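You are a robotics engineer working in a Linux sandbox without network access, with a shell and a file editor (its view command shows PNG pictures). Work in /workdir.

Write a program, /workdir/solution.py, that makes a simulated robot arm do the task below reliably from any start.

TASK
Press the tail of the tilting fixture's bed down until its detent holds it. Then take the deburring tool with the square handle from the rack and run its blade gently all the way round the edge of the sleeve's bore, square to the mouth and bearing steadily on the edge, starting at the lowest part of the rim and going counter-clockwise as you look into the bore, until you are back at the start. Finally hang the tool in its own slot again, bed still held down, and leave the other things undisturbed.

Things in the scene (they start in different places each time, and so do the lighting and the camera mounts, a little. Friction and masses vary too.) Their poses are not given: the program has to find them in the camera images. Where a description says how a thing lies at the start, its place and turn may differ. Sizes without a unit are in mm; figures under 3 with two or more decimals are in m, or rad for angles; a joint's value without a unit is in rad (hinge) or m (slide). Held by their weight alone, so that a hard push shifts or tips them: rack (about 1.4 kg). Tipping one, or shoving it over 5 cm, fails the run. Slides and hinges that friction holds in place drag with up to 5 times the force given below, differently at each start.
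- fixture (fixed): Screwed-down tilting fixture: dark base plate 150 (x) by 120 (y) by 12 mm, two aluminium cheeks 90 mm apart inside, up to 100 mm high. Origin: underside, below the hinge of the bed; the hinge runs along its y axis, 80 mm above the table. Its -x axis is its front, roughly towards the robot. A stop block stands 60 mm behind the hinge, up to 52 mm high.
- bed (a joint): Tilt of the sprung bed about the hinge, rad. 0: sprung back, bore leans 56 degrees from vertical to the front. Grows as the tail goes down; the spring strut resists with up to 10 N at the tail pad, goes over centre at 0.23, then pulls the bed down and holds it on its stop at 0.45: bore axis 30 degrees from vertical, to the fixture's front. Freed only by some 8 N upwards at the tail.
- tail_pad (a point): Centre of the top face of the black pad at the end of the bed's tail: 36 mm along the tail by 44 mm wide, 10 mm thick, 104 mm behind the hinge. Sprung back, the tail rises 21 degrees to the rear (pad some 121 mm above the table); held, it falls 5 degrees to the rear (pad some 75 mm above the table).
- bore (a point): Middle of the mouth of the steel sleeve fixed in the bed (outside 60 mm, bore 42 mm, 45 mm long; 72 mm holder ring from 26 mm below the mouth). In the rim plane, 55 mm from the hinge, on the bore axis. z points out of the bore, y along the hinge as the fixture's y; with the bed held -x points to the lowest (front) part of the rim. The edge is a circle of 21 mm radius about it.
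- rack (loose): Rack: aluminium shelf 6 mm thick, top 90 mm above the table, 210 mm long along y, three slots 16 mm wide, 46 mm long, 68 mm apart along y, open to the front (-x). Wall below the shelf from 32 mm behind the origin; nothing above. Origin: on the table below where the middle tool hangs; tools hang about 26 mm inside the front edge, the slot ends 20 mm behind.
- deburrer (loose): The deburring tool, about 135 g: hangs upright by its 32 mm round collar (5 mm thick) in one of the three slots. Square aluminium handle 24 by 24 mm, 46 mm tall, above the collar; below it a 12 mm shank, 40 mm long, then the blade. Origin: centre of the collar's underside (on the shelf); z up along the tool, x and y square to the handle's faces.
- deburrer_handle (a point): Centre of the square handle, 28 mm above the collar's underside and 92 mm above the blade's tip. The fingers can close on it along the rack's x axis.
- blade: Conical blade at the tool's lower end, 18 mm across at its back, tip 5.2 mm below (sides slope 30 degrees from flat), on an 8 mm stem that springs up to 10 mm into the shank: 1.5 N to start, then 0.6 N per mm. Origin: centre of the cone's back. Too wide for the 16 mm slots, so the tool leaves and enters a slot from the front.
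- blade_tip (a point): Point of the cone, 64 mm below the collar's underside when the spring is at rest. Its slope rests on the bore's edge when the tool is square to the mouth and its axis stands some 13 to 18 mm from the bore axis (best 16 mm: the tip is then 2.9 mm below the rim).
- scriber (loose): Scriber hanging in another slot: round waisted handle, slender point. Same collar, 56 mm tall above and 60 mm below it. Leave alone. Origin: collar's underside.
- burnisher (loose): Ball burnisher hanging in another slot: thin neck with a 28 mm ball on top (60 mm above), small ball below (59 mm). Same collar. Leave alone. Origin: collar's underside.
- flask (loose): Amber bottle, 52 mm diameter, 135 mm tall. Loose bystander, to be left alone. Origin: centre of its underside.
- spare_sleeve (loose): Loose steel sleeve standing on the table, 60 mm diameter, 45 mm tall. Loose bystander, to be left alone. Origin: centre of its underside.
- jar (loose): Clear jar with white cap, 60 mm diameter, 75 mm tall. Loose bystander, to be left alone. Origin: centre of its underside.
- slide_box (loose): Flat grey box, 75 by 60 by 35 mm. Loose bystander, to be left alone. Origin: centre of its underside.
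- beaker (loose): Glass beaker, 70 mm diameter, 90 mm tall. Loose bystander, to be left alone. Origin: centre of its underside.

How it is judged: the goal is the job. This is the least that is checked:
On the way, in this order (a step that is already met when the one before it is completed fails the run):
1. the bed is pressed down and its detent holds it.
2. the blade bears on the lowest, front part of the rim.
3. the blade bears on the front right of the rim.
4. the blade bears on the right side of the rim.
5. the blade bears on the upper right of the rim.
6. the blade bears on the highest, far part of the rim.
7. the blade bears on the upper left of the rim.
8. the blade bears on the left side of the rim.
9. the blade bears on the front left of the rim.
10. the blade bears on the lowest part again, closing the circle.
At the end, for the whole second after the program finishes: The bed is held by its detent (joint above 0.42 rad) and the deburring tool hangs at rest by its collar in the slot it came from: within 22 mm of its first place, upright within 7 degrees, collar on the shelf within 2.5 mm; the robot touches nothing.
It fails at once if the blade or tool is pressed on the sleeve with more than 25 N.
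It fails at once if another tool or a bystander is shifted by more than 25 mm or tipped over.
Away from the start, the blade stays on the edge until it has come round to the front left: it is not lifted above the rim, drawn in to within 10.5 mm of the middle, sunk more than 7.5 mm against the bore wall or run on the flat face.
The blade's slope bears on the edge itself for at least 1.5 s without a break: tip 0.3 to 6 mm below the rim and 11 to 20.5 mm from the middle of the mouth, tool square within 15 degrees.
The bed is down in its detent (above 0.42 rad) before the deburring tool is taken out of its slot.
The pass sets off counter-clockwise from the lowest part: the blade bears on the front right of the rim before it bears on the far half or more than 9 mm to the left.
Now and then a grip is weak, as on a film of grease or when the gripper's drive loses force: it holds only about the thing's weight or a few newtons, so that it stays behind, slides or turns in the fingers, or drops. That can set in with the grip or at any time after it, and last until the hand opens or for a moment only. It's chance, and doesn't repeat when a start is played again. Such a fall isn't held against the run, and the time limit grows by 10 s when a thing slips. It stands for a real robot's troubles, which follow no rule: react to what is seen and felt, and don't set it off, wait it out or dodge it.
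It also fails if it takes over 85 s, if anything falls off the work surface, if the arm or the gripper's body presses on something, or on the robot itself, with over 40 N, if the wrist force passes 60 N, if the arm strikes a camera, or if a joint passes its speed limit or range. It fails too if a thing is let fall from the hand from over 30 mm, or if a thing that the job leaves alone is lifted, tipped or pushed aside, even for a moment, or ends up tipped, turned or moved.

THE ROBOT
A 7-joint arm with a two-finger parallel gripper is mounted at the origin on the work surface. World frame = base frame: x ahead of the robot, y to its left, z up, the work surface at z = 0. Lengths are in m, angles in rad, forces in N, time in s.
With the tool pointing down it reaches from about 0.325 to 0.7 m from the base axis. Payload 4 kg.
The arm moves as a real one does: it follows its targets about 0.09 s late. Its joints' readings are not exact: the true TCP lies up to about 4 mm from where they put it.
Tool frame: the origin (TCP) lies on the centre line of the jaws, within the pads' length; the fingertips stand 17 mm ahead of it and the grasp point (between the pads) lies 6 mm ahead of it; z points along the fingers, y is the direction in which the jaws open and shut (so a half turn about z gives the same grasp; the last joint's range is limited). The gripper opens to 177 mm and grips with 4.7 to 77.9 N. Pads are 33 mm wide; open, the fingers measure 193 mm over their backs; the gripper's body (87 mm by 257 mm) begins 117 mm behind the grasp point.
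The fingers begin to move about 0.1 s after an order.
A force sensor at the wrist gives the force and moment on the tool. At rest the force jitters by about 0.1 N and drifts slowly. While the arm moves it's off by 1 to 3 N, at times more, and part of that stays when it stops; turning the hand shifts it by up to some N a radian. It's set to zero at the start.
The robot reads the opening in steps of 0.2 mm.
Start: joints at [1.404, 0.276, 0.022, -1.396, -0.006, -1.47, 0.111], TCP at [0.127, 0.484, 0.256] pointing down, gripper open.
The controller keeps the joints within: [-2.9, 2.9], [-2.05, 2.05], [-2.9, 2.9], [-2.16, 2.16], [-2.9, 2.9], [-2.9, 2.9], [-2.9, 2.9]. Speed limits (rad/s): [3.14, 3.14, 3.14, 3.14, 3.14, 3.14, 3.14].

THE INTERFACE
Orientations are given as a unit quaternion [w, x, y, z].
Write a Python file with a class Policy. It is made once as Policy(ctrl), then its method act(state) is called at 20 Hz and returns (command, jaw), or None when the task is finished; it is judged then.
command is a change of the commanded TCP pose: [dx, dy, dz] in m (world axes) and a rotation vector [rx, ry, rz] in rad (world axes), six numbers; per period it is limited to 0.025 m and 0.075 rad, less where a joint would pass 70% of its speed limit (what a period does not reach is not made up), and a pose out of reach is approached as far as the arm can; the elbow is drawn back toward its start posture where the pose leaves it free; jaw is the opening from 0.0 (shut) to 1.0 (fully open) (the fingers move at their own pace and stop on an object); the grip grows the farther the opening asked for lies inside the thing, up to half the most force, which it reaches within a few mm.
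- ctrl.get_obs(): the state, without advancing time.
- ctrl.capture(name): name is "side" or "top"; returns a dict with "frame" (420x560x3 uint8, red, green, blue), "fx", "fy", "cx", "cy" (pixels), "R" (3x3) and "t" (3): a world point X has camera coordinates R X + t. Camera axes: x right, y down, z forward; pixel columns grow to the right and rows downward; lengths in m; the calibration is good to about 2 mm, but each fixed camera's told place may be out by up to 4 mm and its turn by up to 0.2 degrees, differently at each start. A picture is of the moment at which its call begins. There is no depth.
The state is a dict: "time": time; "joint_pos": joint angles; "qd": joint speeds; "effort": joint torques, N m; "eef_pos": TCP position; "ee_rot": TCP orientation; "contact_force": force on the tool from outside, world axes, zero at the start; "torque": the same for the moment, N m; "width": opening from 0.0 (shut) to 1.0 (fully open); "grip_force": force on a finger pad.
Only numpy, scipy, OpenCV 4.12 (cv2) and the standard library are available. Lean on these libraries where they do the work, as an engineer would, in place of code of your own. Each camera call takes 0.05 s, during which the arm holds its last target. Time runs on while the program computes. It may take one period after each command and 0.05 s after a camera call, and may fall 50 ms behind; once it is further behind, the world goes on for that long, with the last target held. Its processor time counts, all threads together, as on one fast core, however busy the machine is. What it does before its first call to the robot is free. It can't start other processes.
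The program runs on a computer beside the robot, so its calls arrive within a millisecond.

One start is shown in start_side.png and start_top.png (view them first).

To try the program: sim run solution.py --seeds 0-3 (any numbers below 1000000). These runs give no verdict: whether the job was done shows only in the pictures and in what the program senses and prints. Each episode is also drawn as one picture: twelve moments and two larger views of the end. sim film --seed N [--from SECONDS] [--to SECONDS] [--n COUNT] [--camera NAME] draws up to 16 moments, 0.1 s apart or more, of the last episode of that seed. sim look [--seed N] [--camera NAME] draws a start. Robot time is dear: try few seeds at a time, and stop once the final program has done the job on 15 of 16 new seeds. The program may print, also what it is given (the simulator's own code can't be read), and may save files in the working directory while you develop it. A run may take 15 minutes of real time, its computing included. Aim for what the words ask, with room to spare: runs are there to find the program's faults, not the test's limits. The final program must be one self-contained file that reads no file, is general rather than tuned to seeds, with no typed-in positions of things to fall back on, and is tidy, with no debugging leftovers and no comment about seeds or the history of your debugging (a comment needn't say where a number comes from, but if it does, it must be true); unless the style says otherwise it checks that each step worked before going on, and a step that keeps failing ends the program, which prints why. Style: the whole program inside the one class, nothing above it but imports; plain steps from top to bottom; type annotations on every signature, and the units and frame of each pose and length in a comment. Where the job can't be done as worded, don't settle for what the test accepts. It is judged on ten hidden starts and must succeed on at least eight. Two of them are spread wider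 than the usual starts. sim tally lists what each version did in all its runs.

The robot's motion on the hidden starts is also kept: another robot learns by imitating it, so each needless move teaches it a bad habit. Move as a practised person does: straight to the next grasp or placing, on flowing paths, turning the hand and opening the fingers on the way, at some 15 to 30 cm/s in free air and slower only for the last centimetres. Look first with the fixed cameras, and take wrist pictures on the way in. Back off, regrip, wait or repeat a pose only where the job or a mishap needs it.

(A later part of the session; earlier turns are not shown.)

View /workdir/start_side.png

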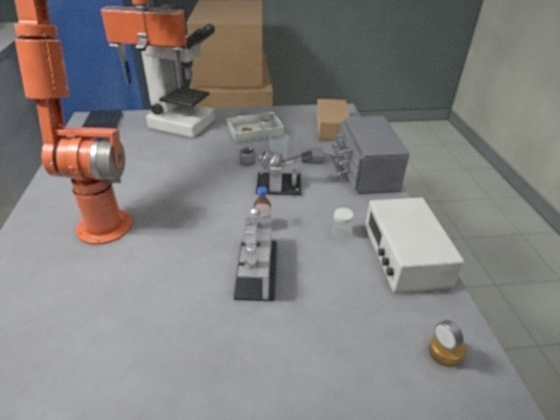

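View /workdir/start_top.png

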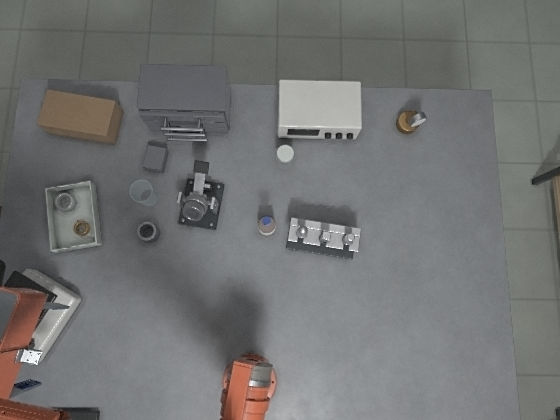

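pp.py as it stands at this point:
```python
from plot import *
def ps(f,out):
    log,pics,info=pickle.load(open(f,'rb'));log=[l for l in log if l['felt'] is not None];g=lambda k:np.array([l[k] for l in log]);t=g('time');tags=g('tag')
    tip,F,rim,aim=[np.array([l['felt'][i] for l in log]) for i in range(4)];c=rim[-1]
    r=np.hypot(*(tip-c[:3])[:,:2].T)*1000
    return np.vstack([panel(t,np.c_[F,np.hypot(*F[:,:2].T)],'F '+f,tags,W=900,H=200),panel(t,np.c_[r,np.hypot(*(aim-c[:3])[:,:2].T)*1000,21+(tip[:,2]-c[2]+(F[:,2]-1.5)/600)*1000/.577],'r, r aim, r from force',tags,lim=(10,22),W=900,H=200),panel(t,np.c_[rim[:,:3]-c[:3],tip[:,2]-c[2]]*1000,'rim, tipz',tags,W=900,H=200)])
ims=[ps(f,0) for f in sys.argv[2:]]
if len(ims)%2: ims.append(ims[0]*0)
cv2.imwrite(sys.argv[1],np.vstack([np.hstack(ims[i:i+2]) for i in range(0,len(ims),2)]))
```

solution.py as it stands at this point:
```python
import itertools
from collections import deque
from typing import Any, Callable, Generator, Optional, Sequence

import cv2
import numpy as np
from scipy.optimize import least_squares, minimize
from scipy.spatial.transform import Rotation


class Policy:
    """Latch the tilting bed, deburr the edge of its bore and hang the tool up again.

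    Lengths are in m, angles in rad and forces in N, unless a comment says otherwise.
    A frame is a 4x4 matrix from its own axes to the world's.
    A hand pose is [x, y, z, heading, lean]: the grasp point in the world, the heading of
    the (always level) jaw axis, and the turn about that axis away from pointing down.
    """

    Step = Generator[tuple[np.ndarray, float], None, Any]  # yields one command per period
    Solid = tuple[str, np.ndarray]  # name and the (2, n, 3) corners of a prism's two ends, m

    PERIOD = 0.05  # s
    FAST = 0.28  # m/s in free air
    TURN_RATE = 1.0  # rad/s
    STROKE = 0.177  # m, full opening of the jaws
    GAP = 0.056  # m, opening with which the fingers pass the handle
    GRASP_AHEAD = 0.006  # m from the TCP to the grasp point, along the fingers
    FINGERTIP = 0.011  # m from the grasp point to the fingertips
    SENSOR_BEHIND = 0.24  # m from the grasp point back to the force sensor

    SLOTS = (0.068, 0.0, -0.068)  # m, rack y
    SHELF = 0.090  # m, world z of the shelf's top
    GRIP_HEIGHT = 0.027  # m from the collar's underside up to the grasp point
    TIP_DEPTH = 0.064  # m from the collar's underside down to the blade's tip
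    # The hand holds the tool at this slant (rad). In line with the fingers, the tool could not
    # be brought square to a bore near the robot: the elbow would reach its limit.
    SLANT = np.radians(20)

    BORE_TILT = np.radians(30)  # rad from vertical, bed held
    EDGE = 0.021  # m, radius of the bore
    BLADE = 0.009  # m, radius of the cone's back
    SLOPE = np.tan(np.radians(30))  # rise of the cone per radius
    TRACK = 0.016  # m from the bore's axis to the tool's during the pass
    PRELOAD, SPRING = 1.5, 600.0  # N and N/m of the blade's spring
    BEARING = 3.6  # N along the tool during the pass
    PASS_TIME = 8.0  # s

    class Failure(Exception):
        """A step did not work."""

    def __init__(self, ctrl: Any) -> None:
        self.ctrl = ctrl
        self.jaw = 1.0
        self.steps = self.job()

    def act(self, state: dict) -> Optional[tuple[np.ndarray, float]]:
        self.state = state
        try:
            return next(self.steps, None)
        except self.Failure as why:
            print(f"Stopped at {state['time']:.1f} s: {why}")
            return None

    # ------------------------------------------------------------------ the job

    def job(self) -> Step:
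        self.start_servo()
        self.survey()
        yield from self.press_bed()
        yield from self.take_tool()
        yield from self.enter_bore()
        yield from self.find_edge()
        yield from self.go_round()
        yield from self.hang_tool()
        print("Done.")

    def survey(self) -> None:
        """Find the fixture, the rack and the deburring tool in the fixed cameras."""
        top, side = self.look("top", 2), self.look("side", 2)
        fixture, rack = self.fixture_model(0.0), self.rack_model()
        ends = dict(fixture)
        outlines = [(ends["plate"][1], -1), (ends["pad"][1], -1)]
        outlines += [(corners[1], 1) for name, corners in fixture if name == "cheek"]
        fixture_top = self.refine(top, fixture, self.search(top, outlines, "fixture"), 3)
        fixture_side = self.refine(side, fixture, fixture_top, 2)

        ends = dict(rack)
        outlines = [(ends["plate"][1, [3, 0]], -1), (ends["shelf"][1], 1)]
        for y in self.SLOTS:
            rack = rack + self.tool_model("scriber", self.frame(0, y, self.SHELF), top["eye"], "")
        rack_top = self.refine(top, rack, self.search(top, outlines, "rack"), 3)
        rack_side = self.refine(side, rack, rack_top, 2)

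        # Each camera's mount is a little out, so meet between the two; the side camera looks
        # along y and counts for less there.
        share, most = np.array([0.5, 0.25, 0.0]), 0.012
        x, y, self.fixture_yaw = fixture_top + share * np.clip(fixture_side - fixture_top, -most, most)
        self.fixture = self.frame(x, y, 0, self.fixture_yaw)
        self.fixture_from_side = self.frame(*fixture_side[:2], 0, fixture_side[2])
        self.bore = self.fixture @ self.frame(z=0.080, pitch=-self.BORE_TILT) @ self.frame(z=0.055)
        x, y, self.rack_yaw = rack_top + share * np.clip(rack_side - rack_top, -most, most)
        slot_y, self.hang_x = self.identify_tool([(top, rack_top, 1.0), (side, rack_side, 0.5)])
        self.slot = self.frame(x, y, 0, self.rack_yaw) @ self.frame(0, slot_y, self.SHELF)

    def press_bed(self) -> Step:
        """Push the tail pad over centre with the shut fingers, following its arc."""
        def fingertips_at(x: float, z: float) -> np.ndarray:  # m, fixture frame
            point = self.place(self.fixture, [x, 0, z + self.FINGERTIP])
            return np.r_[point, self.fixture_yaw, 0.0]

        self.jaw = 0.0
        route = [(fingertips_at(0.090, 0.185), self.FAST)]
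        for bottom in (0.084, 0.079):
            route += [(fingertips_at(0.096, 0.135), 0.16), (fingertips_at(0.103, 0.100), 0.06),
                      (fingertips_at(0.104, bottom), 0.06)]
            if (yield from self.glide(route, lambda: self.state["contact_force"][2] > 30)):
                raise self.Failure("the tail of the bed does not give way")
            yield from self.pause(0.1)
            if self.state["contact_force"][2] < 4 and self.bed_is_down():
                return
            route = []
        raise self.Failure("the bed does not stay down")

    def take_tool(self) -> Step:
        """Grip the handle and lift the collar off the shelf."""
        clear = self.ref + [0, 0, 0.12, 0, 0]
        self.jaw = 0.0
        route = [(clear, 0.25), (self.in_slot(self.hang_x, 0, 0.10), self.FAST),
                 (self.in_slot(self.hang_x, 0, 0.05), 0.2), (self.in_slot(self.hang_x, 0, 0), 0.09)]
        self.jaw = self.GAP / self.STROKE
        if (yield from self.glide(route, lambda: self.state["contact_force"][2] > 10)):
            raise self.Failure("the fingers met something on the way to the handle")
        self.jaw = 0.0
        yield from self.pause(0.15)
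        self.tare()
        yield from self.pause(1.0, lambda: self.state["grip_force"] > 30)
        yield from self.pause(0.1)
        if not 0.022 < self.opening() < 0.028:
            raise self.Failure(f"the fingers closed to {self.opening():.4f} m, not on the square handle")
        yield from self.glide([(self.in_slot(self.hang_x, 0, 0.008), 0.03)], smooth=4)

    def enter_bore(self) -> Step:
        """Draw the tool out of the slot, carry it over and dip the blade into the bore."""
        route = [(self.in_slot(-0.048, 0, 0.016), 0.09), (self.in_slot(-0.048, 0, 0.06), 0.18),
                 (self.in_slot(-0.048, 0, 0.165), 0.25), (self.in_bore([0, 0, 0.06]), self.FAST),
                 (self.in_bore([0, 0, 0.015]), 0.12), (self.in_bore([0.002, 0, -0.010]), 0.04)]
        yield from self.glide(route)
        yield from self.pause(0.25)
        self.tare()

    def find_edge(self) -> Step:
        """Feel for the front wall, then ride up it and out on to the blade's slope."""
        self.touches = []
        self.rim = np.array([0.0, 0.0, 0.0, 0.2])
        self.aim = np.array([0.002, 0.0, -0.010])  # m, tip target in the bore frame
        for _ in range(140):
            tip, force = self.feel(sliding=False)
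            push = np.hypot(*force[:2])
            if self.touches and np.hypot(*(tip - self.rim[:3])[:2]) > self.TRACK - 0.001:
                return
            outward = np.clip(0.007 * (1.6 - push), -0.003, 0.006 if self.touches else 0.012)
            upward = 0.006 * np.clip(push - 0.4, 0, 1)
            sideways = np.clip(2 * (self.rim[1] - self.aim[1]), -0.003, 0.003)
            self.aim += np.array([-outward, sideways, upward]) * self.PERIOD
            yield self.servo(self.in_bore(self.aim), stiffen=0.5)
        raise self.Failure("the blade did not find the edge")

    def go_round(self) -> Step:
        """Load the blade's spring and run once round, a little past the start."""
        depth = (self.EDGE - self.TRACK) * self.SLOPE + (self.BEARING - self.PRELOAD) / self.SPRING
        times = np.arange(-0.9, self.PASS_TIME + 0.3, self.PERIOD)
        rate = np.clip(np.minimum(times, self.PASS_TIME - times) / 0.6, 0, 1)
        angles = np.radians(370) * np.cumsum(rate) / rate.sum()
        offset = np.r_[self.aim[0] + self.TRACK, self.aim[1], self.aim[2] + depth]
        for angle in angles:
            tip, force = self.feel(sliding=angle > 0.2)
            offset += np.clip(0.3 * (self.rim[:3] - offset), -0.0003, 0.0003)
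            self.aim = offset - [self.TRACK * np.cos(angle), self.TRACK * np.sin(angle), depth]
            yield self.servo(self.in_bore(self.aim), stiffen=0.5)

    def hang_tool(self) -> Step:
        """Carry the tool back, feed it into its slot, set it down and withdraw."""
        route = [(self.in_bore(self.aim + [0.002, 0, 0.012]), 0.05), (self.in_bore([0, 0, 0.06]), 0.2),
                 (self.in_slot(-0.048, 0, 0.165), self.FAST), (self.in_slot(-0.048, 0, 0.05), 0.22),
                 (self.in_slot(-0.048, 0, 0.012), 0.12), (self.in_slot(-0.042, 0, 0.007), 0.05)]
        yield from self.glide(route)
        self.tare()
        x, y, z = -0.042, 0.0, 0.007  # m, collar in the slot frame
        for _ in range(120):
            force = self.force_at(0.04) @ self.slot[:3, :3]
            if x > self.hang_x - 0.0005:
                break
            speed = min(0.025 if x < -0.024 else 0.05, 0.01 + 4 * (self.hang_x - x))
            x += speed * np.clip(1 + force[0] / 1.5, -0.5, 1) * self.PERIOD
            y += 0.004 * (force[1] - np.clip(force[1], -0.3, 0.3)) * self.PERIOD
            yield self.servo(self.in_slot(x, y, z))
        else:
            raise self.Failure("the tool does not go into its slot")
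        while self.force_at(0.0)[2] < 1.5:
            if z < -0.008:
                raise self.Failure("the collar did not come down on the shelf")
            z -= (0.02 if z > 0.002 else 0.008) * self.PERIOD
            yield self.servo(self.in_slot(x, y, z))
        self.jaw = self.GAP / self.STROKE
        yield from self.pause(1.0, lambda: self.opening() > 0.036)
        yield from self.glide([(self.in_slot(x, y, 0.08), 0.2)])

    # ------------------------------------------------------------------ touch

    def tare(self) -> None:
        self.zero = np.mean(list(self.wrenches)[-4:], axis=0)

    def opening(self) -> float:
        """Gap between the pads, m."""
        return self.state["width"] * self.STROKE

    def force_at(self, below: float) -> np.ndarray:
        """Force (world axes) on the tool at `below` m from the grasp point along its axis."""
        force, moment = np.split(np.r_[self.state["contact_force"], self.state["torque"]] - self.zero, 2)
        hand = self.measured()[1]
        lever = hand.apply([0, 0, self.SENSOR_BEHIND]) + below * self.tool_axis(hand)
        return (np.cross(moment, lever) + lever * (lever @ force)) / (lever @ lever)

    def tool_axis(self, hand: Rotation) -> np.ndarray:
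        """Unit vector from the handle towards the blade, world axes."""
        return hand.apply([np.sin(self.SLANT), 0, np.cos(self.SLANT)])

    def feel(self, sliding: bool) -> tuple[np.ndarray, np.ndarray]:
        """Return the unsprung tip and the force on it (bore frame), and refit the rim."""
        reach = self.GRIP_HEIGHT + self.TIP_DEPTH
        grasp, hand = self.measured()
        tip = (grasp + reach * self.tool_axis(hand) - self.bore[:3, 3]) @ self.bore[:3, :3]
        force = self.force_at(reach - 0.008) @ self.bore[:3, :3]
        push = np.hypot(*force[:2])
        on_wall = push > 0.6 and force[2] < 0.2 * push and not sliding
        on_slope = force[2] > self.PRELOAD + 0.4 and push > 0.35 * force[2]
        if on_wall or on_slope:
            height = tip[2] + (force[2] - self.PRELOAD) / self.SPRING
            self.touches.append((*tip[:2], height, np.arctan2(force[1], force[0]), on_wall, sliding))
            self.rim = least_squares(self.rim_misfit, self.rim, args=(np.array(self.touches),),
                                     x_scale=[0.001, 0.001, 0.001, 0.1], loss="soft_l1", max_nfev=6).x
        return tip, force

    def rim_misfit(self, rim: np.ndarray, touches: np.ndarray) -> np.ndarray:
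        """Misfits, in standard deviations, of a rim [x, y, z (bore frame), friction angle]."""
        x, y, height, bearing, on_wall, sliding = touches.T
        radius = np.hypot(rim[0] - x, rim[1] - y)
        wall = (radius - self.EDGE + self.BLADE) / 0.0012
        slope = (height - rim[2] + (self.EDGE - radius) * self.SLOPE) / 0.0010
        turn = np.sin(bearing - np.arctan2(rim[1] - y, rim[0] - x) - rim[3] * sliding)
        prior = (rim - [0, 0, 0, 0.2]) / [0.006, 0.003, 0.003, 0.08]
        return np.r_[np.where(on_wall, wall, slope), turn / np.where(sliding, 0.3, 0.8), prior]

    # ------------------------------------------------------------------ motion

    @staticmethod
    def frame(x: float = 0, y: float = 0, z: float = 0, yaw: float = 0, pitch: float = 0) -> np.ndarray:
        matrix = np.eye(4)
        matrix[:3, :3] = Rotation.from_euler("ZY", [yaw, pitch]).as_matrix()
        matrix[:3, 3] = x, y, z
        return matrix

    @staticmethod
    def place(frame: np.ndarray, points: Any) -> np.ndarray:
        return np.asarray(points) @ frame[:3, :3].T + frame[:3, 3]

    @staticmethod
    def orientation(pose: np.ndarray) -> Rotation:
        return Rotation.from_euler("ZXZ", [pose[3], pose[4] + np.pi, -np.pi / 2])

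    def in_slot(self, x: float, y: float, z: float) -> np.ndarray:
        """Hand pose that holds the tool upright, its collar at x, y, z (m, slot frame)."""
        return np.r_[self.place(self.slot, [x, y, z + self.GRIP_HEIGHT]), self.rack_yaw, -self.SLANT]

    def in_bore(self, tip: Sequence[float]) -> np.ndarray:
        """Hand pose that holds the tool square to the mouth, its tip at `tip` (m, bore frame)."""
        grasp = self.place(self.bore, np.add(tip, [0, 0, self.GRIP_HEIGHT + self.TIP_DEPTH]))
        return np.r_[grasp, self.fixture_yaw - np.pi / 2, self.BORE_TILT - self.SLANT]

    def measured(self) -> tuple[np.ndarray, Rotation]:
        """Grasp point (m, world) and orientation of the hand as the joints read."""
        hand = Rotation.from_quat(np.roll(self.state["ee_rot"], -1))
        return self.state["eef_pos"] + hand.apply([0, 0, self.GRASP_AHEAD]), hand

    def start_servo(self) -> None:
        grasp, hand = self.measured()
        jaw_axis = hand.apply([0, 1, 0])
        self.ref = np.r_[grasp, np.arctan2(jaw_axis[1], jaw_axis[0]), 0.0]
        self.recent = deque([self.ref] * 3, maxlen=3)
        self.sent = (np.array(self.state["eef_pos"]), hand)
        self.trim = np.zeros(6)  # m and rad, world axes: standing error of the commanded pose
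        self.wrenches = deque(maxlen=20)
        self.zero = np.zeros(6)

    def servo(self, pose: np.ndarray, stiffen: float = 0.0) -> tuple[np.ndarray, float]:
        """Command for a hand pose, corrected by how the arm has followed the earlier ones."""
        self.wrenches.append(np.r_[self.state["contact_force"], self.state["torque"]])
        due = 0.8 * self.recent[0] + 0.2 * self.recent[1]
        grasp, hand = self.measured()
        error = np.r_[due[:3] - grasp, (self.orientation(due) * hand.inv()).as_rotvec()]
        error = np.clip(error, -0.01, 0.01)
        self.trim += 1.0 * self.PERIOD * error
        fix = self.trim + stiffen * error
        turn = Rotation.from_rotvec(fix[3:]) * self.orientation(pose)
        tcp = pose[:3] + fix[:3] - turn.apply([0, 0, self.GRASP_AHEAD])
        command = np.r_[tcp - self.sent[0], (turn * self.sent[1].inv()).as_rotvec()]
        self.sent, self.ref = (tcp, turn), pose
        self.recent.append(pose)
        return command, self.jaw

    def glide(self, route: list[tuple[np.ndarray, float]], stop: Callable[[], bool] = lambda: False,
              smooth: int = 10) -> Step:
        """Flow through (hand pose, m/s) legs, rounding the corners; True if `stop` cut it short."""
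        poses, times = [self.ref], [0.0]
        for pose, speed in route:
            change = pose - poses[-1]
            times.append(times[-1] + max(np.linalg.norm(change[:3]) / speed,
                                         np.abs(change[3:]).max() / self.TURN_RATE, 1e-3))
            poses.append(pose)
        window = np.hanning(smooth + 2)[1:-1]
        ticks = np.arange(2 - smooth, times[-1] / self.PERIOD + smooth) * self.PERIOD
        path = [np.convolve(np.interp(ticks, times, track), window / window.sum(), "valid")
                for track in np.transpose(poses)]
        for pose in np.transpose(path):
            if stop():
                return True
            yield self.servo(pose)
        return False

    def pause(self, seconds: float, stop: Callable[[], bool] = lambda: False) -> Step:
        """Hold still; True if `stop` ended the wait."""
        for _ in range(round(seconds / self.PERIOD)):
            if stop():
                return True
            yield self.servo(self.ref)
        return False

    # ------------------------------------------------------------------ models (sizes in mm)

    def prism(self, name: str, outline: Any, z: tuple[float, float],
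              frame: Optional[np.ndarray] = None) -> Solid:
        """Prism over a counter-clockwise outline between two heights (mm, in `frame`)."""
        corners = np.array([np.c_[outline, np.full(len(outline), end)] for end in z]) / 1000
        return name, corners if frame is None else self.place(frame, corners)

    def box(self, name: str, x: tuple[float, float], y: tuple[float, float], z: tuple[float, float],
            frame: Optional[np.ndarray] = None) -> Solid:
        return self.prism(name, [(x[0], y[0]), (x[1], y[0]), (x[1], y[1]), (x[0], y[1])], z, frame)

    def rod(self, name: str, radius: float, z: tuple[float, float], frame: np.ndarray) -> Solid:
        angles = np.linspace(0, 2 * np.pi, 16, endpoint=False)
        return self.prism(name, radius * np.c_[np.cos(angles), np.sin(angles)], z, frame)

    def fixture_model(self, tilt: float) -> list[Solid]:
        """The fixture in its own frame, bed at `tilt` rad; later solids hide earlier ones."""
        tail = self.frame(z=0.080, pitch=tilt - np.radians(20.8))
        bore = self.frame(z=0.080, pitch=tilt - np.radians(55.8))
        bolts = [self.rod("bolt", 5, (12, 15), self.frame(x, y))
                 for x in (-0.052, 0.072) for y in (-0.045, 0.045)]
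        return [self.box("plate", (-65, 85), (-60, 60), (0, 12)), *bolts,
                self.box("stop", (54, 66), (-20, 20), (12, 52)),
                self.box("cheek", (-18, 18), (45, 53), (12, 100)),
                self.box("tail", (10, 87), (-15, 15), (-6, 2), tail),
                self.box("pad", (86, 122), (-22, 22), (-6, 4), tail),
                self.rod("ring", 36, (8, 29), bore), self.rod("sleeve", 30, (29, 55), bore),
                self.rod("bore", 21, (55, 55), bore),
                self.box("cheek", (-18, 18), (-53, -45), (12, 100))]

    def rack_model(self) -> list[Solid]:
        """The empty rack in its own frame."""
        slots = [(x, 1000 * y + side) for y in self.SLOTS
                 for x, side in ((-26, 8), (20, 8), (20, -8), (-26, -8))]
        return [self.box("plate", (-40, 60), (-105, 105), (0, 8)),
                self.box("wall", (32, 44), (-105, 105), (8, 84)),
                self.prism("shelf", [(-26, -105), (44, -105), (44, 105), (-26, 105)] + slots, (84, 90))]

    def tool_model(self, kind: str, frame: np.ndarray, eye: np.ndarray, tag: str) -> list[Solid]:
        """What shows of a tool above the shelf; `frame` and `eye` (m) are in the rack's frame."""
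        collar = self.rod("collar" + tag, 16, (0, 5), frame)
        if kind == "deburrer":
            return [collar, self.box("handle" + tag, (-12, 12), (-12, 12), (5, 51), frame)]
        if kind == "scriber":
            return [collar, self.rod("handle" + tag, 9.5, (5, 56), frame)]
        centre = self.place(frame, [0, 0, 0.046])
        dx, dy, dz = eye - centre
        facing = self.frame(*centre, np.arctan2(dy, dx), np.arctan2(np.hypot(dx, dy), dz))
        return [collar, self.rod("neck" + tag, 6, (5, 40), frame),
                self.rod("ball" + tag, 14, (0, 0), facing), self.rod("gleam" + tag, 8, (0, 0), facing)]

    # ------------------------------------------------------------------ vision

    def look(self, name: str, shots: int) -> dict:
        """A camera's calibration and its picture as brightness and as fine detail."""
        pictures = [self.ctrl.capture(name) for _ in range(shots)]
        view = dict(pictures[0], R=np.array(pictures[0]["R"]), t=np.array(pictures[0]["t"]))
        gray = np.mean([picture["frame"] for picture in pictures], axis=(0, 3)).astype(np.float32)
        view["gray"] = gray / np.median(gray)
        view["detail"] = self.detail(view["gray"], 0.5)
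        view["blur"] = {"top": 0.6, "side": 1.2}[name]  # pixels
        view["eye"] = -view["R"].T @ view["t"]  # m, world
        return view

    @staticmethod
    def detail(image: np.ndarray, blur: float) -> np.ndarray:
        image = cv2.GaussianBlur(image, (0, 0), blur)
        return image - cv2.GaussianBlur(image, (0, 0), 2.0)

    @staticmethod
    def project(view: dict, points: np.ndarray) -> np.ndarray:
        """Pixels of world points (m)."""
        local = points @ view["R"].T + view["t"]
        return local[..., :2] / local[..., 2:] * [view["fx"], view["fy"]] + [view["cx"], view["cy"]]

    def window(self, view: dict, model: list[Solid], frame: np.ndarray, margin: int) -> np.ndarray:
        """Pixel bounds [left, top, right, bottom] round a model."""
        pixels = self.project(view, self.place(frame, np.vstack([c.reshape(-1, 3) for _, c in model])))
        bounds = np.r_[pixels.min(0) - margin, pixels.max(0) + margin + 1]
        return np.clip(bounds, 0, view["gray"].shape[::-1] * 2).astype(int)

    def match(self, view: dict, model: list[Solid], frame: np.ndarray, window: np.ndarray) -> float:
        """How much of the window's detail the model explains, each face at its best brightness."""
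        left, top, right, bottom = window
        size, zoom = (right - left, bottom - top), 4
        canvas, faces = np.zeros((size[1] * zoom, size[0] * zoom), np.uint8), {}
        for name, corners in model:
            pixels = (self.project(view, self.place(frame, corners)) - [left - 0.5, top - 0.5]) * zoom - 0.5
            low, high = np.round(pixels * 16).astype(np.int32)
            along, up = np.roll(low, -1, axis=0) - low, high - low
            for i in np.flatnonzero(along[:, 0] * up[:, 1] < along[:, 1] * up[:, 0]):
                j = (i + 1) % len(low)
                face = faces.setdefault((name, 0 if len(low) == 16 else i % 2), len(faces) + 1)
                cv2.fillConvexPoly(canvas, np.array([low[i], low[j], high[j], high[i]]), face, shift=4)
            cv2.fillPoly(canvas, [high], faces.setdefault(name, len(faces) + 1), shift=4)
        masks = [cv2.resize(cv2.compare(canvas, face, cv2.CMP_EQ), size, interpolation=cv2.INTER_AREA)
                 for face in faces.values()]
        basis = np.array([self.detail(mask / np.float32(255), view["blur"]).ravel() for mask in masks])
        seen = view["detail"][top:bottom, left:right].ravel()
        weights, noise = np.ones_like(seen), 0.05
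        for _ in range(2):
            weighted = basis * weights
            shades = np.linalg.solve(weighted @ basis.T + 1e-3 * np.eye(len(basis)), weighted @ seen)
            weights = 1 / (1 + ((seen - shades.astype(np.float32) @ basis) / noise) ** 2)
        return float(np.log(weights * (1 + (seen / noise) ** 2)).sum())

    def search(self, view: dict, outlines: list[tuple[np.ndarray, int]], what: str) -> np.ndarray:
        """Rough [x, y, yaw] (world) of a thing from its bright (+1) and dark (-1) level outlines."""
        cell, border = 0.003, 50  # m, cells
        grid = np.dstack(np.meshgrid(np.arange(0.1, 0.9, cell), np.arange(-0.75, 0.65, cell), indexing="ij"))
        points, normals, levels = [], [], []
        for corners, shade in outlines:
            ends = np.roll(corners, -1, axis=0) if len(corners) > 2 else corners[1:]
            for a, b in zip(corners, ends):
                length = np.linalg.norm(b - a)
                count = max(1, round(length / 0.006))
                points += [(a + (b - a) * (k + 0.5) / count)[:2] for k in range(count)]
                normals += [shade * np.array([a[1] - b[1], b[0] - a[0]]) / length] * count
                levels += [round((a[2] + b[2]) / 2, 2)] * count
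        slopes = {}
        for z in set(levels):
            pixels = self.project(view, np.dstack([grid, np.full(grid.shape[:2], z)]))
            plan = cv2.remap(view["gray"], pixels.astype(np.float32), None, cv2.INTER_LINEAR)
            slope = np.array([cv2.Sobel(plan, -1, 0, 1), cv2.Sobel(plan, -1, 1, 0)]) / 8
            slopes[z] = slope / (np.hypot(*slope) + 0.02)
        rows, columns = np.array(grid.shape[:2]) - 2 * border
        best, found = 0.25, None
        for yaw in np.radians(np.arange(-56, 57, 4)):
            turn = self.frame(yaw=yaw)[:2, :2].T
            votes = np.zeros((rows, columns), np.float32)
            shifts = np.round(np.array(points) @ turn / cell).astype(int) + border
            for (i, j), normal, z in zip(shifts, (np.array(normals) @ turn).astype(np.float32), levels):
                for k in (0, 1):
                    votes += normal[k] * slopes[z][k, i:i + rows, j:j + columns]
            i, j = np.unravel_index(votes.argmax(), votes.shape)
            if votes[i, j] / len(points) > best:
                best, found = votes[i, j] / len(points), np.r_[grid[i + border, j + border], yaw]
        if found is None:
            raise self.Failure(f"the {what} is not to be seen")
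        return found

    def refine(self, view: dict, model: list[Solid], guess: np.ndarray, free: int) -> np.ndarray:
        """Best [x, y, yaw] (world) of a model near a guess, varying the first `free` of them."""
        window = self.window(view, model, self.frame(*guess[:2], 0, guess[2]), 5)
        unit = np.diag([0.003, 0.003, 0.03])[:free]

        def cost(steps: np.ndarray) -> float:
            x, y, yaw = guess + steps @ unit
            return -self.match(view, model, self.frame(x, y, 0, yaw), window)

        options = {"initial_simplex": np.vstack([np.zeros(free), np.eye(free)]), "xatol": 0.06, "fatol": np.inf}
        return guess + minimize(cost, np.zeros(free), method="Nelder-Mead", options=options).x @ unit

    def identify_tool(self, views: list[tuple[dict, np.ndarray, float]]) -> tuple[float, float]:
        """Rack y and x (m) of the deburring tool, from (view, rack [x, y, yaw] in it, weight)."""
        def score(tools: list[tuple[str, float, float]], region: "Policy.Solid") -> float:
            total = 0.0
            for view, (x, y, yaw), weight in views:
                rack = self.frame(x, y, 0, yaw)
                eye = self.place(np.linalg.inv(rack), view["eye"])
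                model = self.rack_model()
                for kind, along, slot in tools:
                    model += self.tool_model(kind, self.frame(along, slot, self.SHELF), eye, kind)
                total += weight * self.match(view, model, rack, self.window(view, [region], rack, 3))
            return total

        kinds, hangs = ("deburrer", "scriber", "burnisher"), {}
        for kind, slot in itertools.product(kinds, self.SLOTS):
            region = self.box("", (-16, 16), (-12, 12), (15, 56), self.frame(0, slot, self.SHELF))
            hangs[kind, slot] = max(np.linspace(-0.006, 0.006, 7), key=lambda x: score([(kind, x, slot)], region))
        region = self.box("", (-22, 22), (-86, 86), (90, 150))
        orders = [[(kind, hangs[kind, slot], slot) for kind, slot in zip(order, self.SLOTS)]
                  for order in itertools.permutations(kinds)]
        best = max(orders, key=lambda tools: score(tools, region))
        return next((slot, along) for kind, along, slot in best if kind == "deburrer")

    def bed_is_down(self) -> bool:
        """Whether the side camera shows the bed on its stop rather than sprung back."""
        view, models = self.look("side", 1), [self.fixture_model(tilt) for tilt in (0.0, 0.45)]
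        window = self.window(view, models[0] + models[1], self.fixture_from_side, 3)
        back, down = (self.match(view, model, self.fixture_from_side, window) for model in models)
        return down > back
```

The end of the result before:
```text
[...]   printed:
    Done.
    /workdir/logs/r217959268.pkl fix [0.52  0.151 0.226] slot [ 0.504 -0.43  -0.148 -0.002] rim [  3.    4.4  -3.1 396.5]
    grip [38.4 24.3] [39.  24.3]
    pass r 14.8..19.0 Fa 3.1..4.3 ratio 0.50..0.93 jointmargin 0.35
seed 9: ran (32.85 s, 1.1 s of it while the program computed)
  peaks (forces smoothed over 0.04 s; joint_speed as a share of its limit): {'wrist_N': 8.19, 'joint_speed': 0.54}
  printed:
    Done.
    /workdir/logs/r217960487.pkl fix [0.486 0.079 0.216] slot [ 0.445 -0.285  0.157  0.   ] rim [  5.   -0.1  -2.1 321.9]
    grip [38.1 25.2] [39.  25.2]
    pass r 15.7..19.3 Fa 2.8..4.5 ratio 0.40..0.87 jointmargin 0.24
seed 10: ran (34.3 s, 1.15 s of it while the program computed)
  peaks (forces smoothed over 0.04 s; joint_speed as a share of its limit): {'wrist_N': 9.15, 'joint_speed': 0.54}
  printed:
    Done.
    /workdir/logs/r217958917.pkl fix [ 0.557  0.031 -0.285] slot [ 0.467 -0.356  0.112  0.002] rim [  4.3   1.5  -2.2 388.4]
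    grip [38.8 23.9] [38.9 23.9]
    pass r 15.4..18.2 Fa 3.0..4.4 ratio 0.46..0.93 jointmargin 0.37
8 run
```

```bash
cd /workdir; python3 pp.py /tmp/a.png logs/r217928953.pkl logs/r217929753.pkl logs/r217929313.pkl logs/r217960487.pkl; python3 plot.py logs/r217928953.pkl /tmp/b.png
```

View /tmp/a.png

View /tmp/b.png

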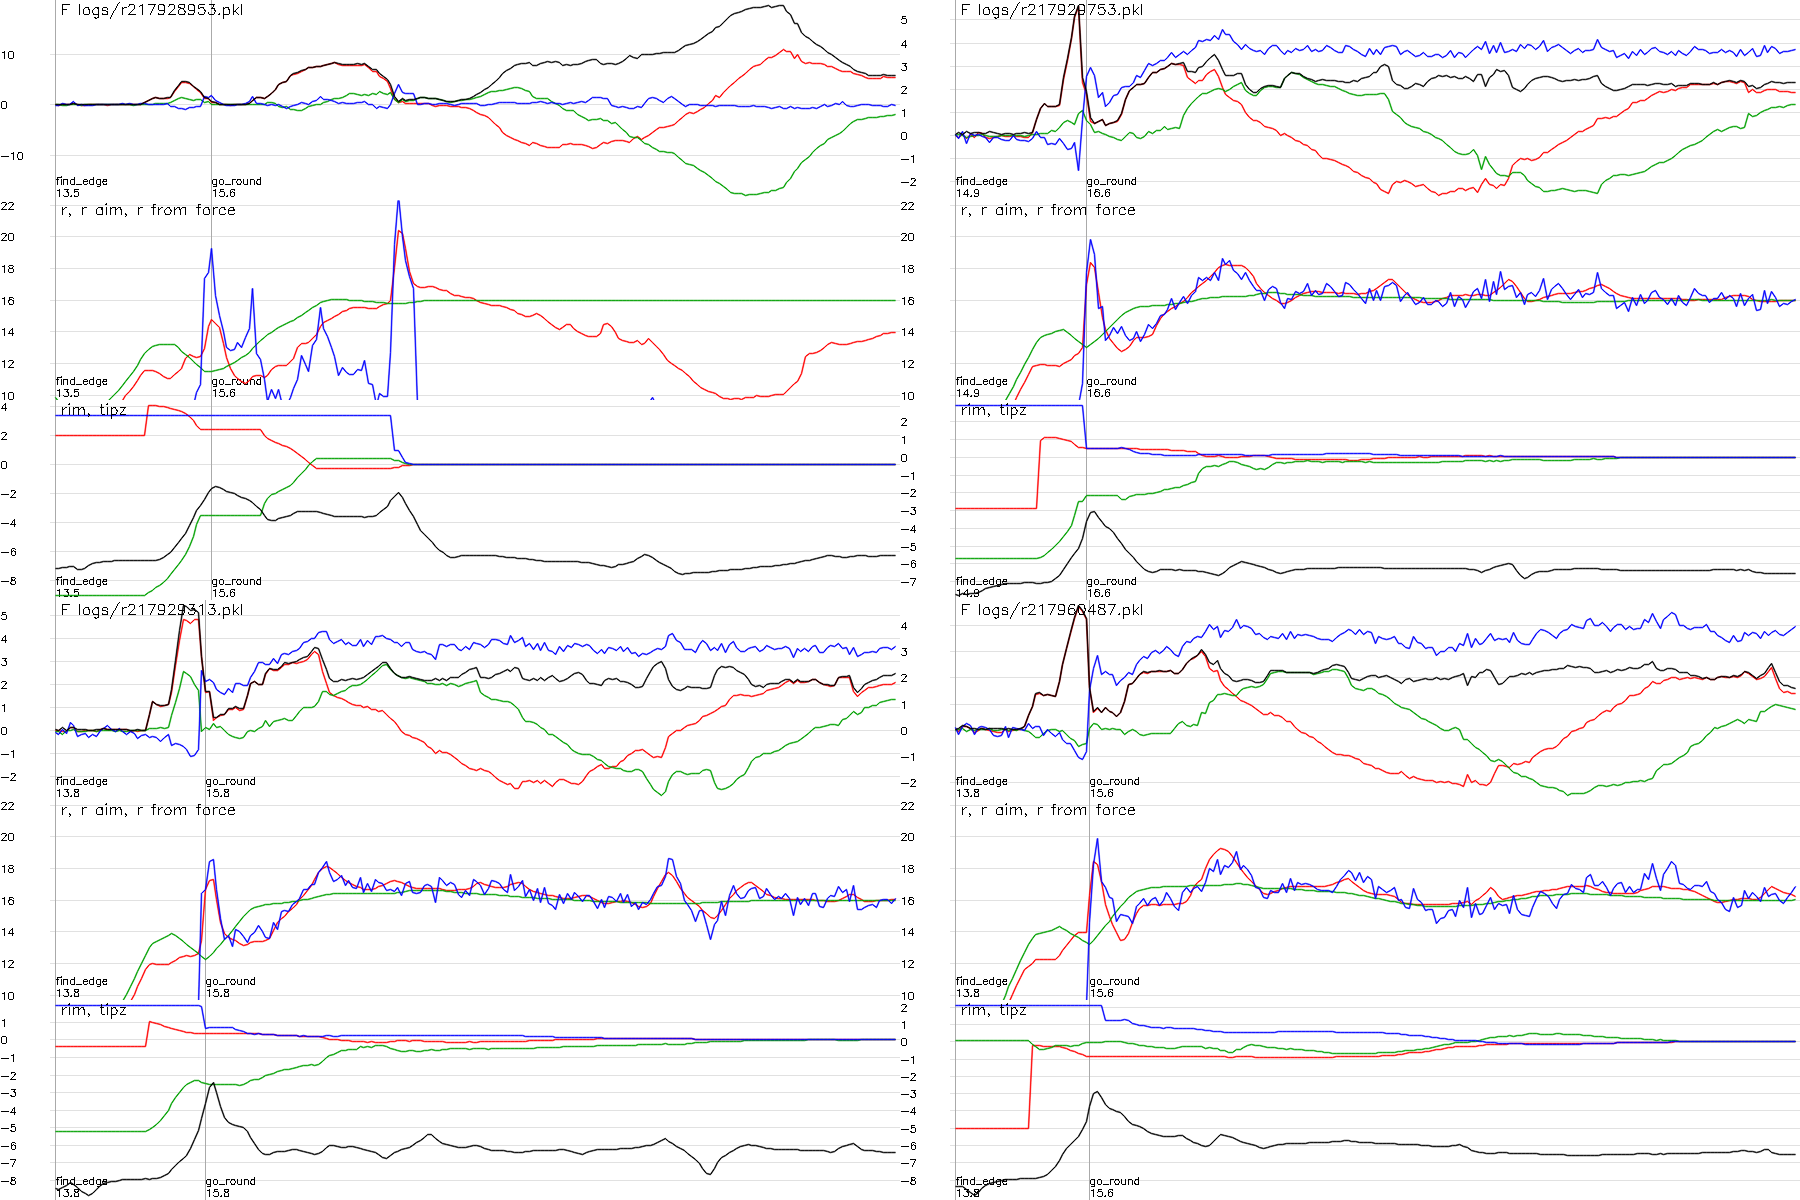

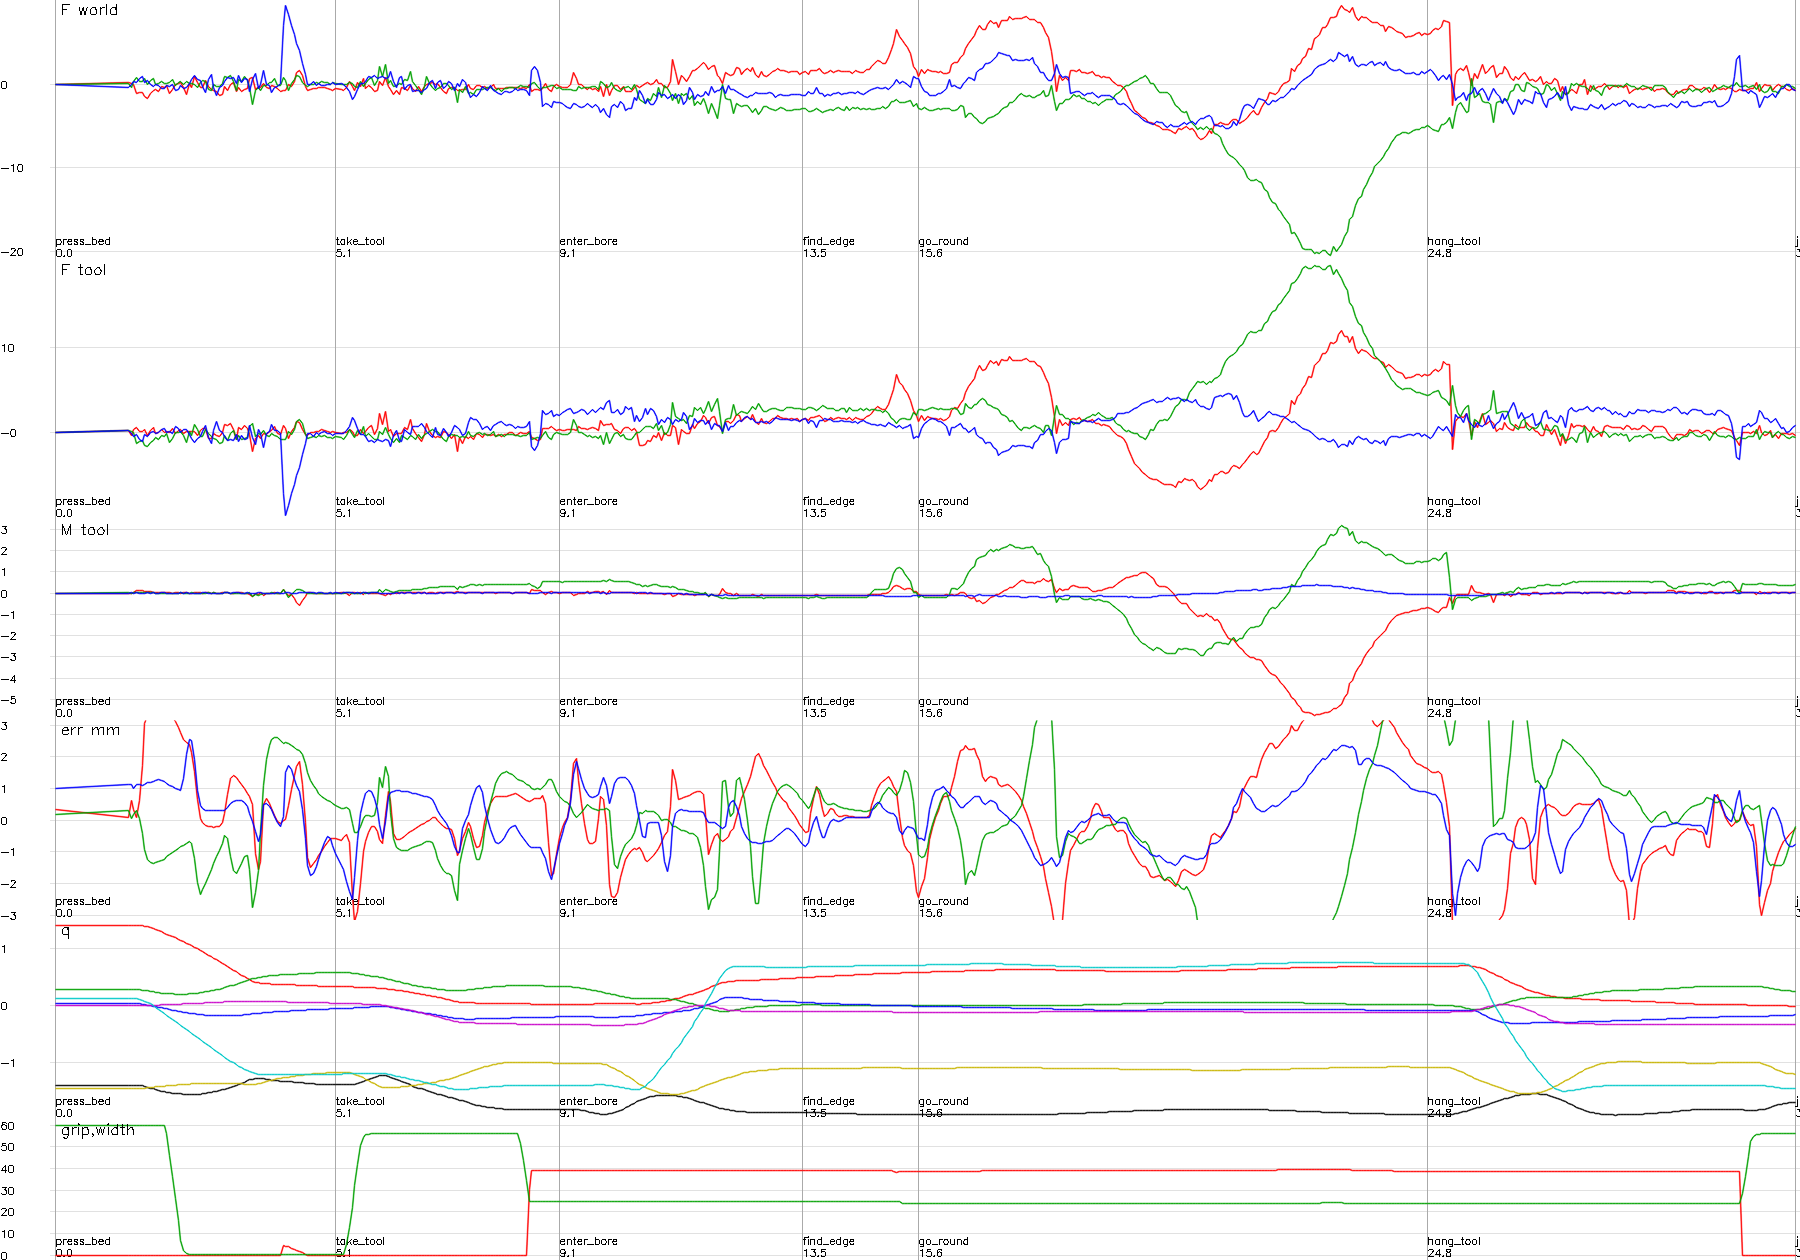

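```bash
cd /workdir; python3 - <<'E'
s=open('solution.py').read()
a=s.index("    def find_edge");b=s.index("    def hang_tool")
s=s[:a]+'''    def find_edge(self) -> Step:
        """Touch the front wall lightly to learn where the edge is, then settle on it."""
        self.touches = []
        self.rim = self.RIM_GUESS.copy()
        self.aim = self.rim[:3] - [0, 0, self.DIP]
        while not self.touches:
            tip, force = self.feel(sliding=False)
            if force[2] > self.PRELOAD or self.aim[0] < self.RIM_GUESS[0] - 0.026:
                raise self.Failure("the blade did not find the wall of the bore")
            self.aim[0] -= 0.012 * self.PERIOD
            yield self.servo(self.in_bore(self.aim))
        x, y, z = self.rim[:3]
        self.aim = np.array([x - self.TRACK + 0.001, y, z - 0.0005])
        yield from self.glide([(self.in_bore([tip[0] + 0.001, y, z - 0.003]), 0.03),
                               (self.in_bore(self.aim), 0.02)], smooth=4)
        while self.feel(sliding=False)[1][2] < self.PRELOAD + 0.5:
            if self.aim[2] < z - 0.010:
                raise self.Failure("the blade did not come down on the edge")
            self.aim[2] -= 0.008 * self.PERIOD
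            yield self.servo(self.in_bore(self.aim), stiffen=0.5)

    def go_round(self) -> Step:
        """Load the blade's spring and run once round, a little past the start."""
        depth = (self.EDGE - self.TRACK) * self.SLOPE + (self.BEARING - self.PRELOAD) / self.SPRING
        times = np.arange(-0.5, self.PASS_TIME + 0.2, self.PERIOD)
        rate = np.clip(np.minimum(times, self.PASS_TIME - times) / 0.8, 0, 1)
        centre, astray = self.aim + [self.TRACK, 0, depth], 0
        for angle in np.radians(370) * np.cumsum(rate) / rate.sum():
            force = self.feel(sliding=angle > 0.15)[1]
            astray = 0 if 1.0 < force[2] < 9 and np.hypot(*force[:2]) < 6 else astray + 1
            if astray > 5:
                raise self.Failure("the blade left the edge")
            centre += np.clip(0.3 * (self.rim[:3] - centre), -0.0003, 0.0003)
            self.aim = centre - [self.TRACK * np.cos(angle), self.TRACK * np.sin(angle), depth]
            yield self.servo(self.in_bore(self.aim), stiffen=0.5)

'''+s[b:]
s=s.replace("(self.in_bore([0, 0, 0.015]), 0.12), (self.in_bore([0.002, 0, -0.010]), 0.04)]","(self.in_bore(self.RIM_GUESS[:3] + [0, 0, 0.015]), 0.12), (self.in_bore(self.RIM_GUESS[:3] - [0, 0, self.DIP]), 0.04)]")
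s=s.replace("    TRACK = 0.016","    DIP = 0.009\n    RIM_GUESS = np.array([0.003, 0.002, -0.002, 0.33])\n    TRACK = 0.0157")
s=s.replace("(rim - [0, 0, 0, 0.2]) / [0.006, 0.003, 0.003, 0.08]","(rim - self.RIM_GUESS) / [0.006, 0.003, 0.003, 0.1]")
s=s.replace("on_wall = push > 0.6 and force[2] < 0.2 * push and not sliding","on_wall = push > 0.6 and force[2] < 0.8 and not self.touches")
s=s.replace("/ 0.0012","/ 0.0004").replace("np.where(sliding, 0.3, 0.8)","np.where(sliding, 0.3, 0.6)")
open('solution.py','w').write(s)
E
python3 mkdev.py; sim run dev.py --seeds 6,11-17 | grep -v -e drawn -e printed
```

```text
seed 6: ran (32.73 s, 1.03 s of it while the program computed)
  peaks (forces smoothed over 0.04 s; joint_speed as a share of its limit): {'wrist_N': 8.33, 'joint_speed': 0.6}
    Done.
    /workdir/logs/r218073138.pkl fix [ 0.471  0.126 -0.099] slot [ 0.42  -0.245 -0.165 -0.002] rim [  1.5   4.4  -1.3 325.7]
    grip [38.8 24.6] [38.9 24.8]
    pass r 15.0..18.4 Fa 3.1..4.4 ratio 0.41..0.84 jointmargin 0.24
seed 11: ran (34.45 s, 1.2 s of it while the program computed)
  peaks (forces smoothed over 0.04 s; joint_speed as a share of its limit): {'wrist_N': 8.5, 'joint_speed': 0.53}
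    Done.
    /workdir/logs/r218072574.pkl fix [ 0.596  0.128 -0.377] slot [ 0.356 -0.291 -0.28   0.002] rim [  1.6   3.3  -2.4 281.2]
    grip [38.8 23.9] [38.9 23.9]
    pass r 14.5..17.9 Fa 3.0..4.6 ratio 0.43..0.89 jointmargin 0.15
seed 12: ran (34.94 s, 1.04 s of it while the program computed)
  peaks (forces smoothed over 0.04 s; joint_speed as a share of its limit): {'wrist_N': 8.85, 'joint_speed': 0.5}
    Done.
    /workdir/logs/r218072422.pkl fix [ 0.559  0.144 -0.26 ] slot [ 0.551 -0.431 -0.285  0.006] rim [  5.6   1.8  -3.2 327.7]
    grip [38.9 23.9] [38.9 23.9]
    pass r 15.4..17.5 Fa 3.0..4.3 ratio 0.43..0.91 jointmargin 0.50
seed 13: ran (32.82 s, 1.12 s of it while the program computed)
  peaks (forces smoothed over 0.04 s; joint_speed as a share of its limit): {'wrist_N': 8.92, 'joint_speed': 0.6}
    Done.
    /workdir/logs/r218071099.pkl fix [ 0.504  0.132 -0.188] slot [ 0.358 -0.246 -0.346 -0.004] rim [  1.7   0.7  -1.1 368.3]
    grip [38.9 23.9] [38.9 23.9]
    pass r 14.9..17.5 Fa 2.9..4.4 ratio 0.49..0.87 jointmargin 0.15
seed 14: ran (32.7 s, 1.05 s of it while the program computed)
  peaks (forces smoothed over 0.04 s; joint_speed as a share of its limit): {'wrist_N': 8.62, 'joint_speed': 0.42}
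    Done.
    /workdir/logs/r218103907.pkl fix [0.593 0.012 0.293] slot [ 0.55  -0.317  0.058  0.002] rim [ 10.5  -1.   -4.2 302.5]
    grip [38.1 25. ] [39.  25.2]
    pass r 14.9..17.8 Fa 2.8..4.7 ratio 0.44..0.80 jointmargin 0.54
seed 15: ran (33.64 s, 1.09 s of it while the program computed)
  peaks (forces smoothed over 0.04 s; joint_speed as a share of its limit): {'wrist_N': 8.48, 'joint_speed': 0.54}
    Done.
    /workdir/logs/r218101775.pkl fix [ 0.508  0.005 -0.369] slot [ 0.467 -0.272 -0.152  0.002] rim [  3.4   2.6  -2.3 344.4]
    grip [38.8 23.9] [38.9 23.9]
    pass r 15.1..17.5 Fa 3.2..4.3 ratio 0.49..0.81 jointmargin 0.30
seed 16: ran (34.45 s, 1.1 s of it while the program computed)
  peaks (forces smoothed over 0.04 s; joint_speed as a share of its limit): {'wrist_N': 7.95, 'joint_speed': 0.63}
    Done.
    /workdir/logs/r218102161.pkl fix [ 0.431  0.185 -0.123] slot [ 0.514 -0.336  0.113  0.   ] rim [  0.3   6.9  -3.2 340.1]
    grip [38.8 24.3] [38.9 24.3]
    pass r 14.0..17.7 Fa 3.1..4.4 ratio 0.39..0.89 jointmargin 0.22
seed 17: ran (32.38 s, 0.98 s of it while the program computed)
  peaks (forces smoothed over 0.04 s; joint_speed as a share of its limit): {'wrist_N': 9.16, 'joint_speed': 0.49}
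    Done.
    /workdir/logs/r218098739.pkl fix [ 0.475  0.005 -0.107] slot [ 0.471 -0.183 -0.013  0.002] rim [  9.4  -1.3  -3.7 363.2]
    grip [38.9 23.7] [38.9 23.9]
    pass r 15.6..17.7 Fa 3.1..4.2 ratio 0.49..0.88 jointmargin 0.23
8 run
```

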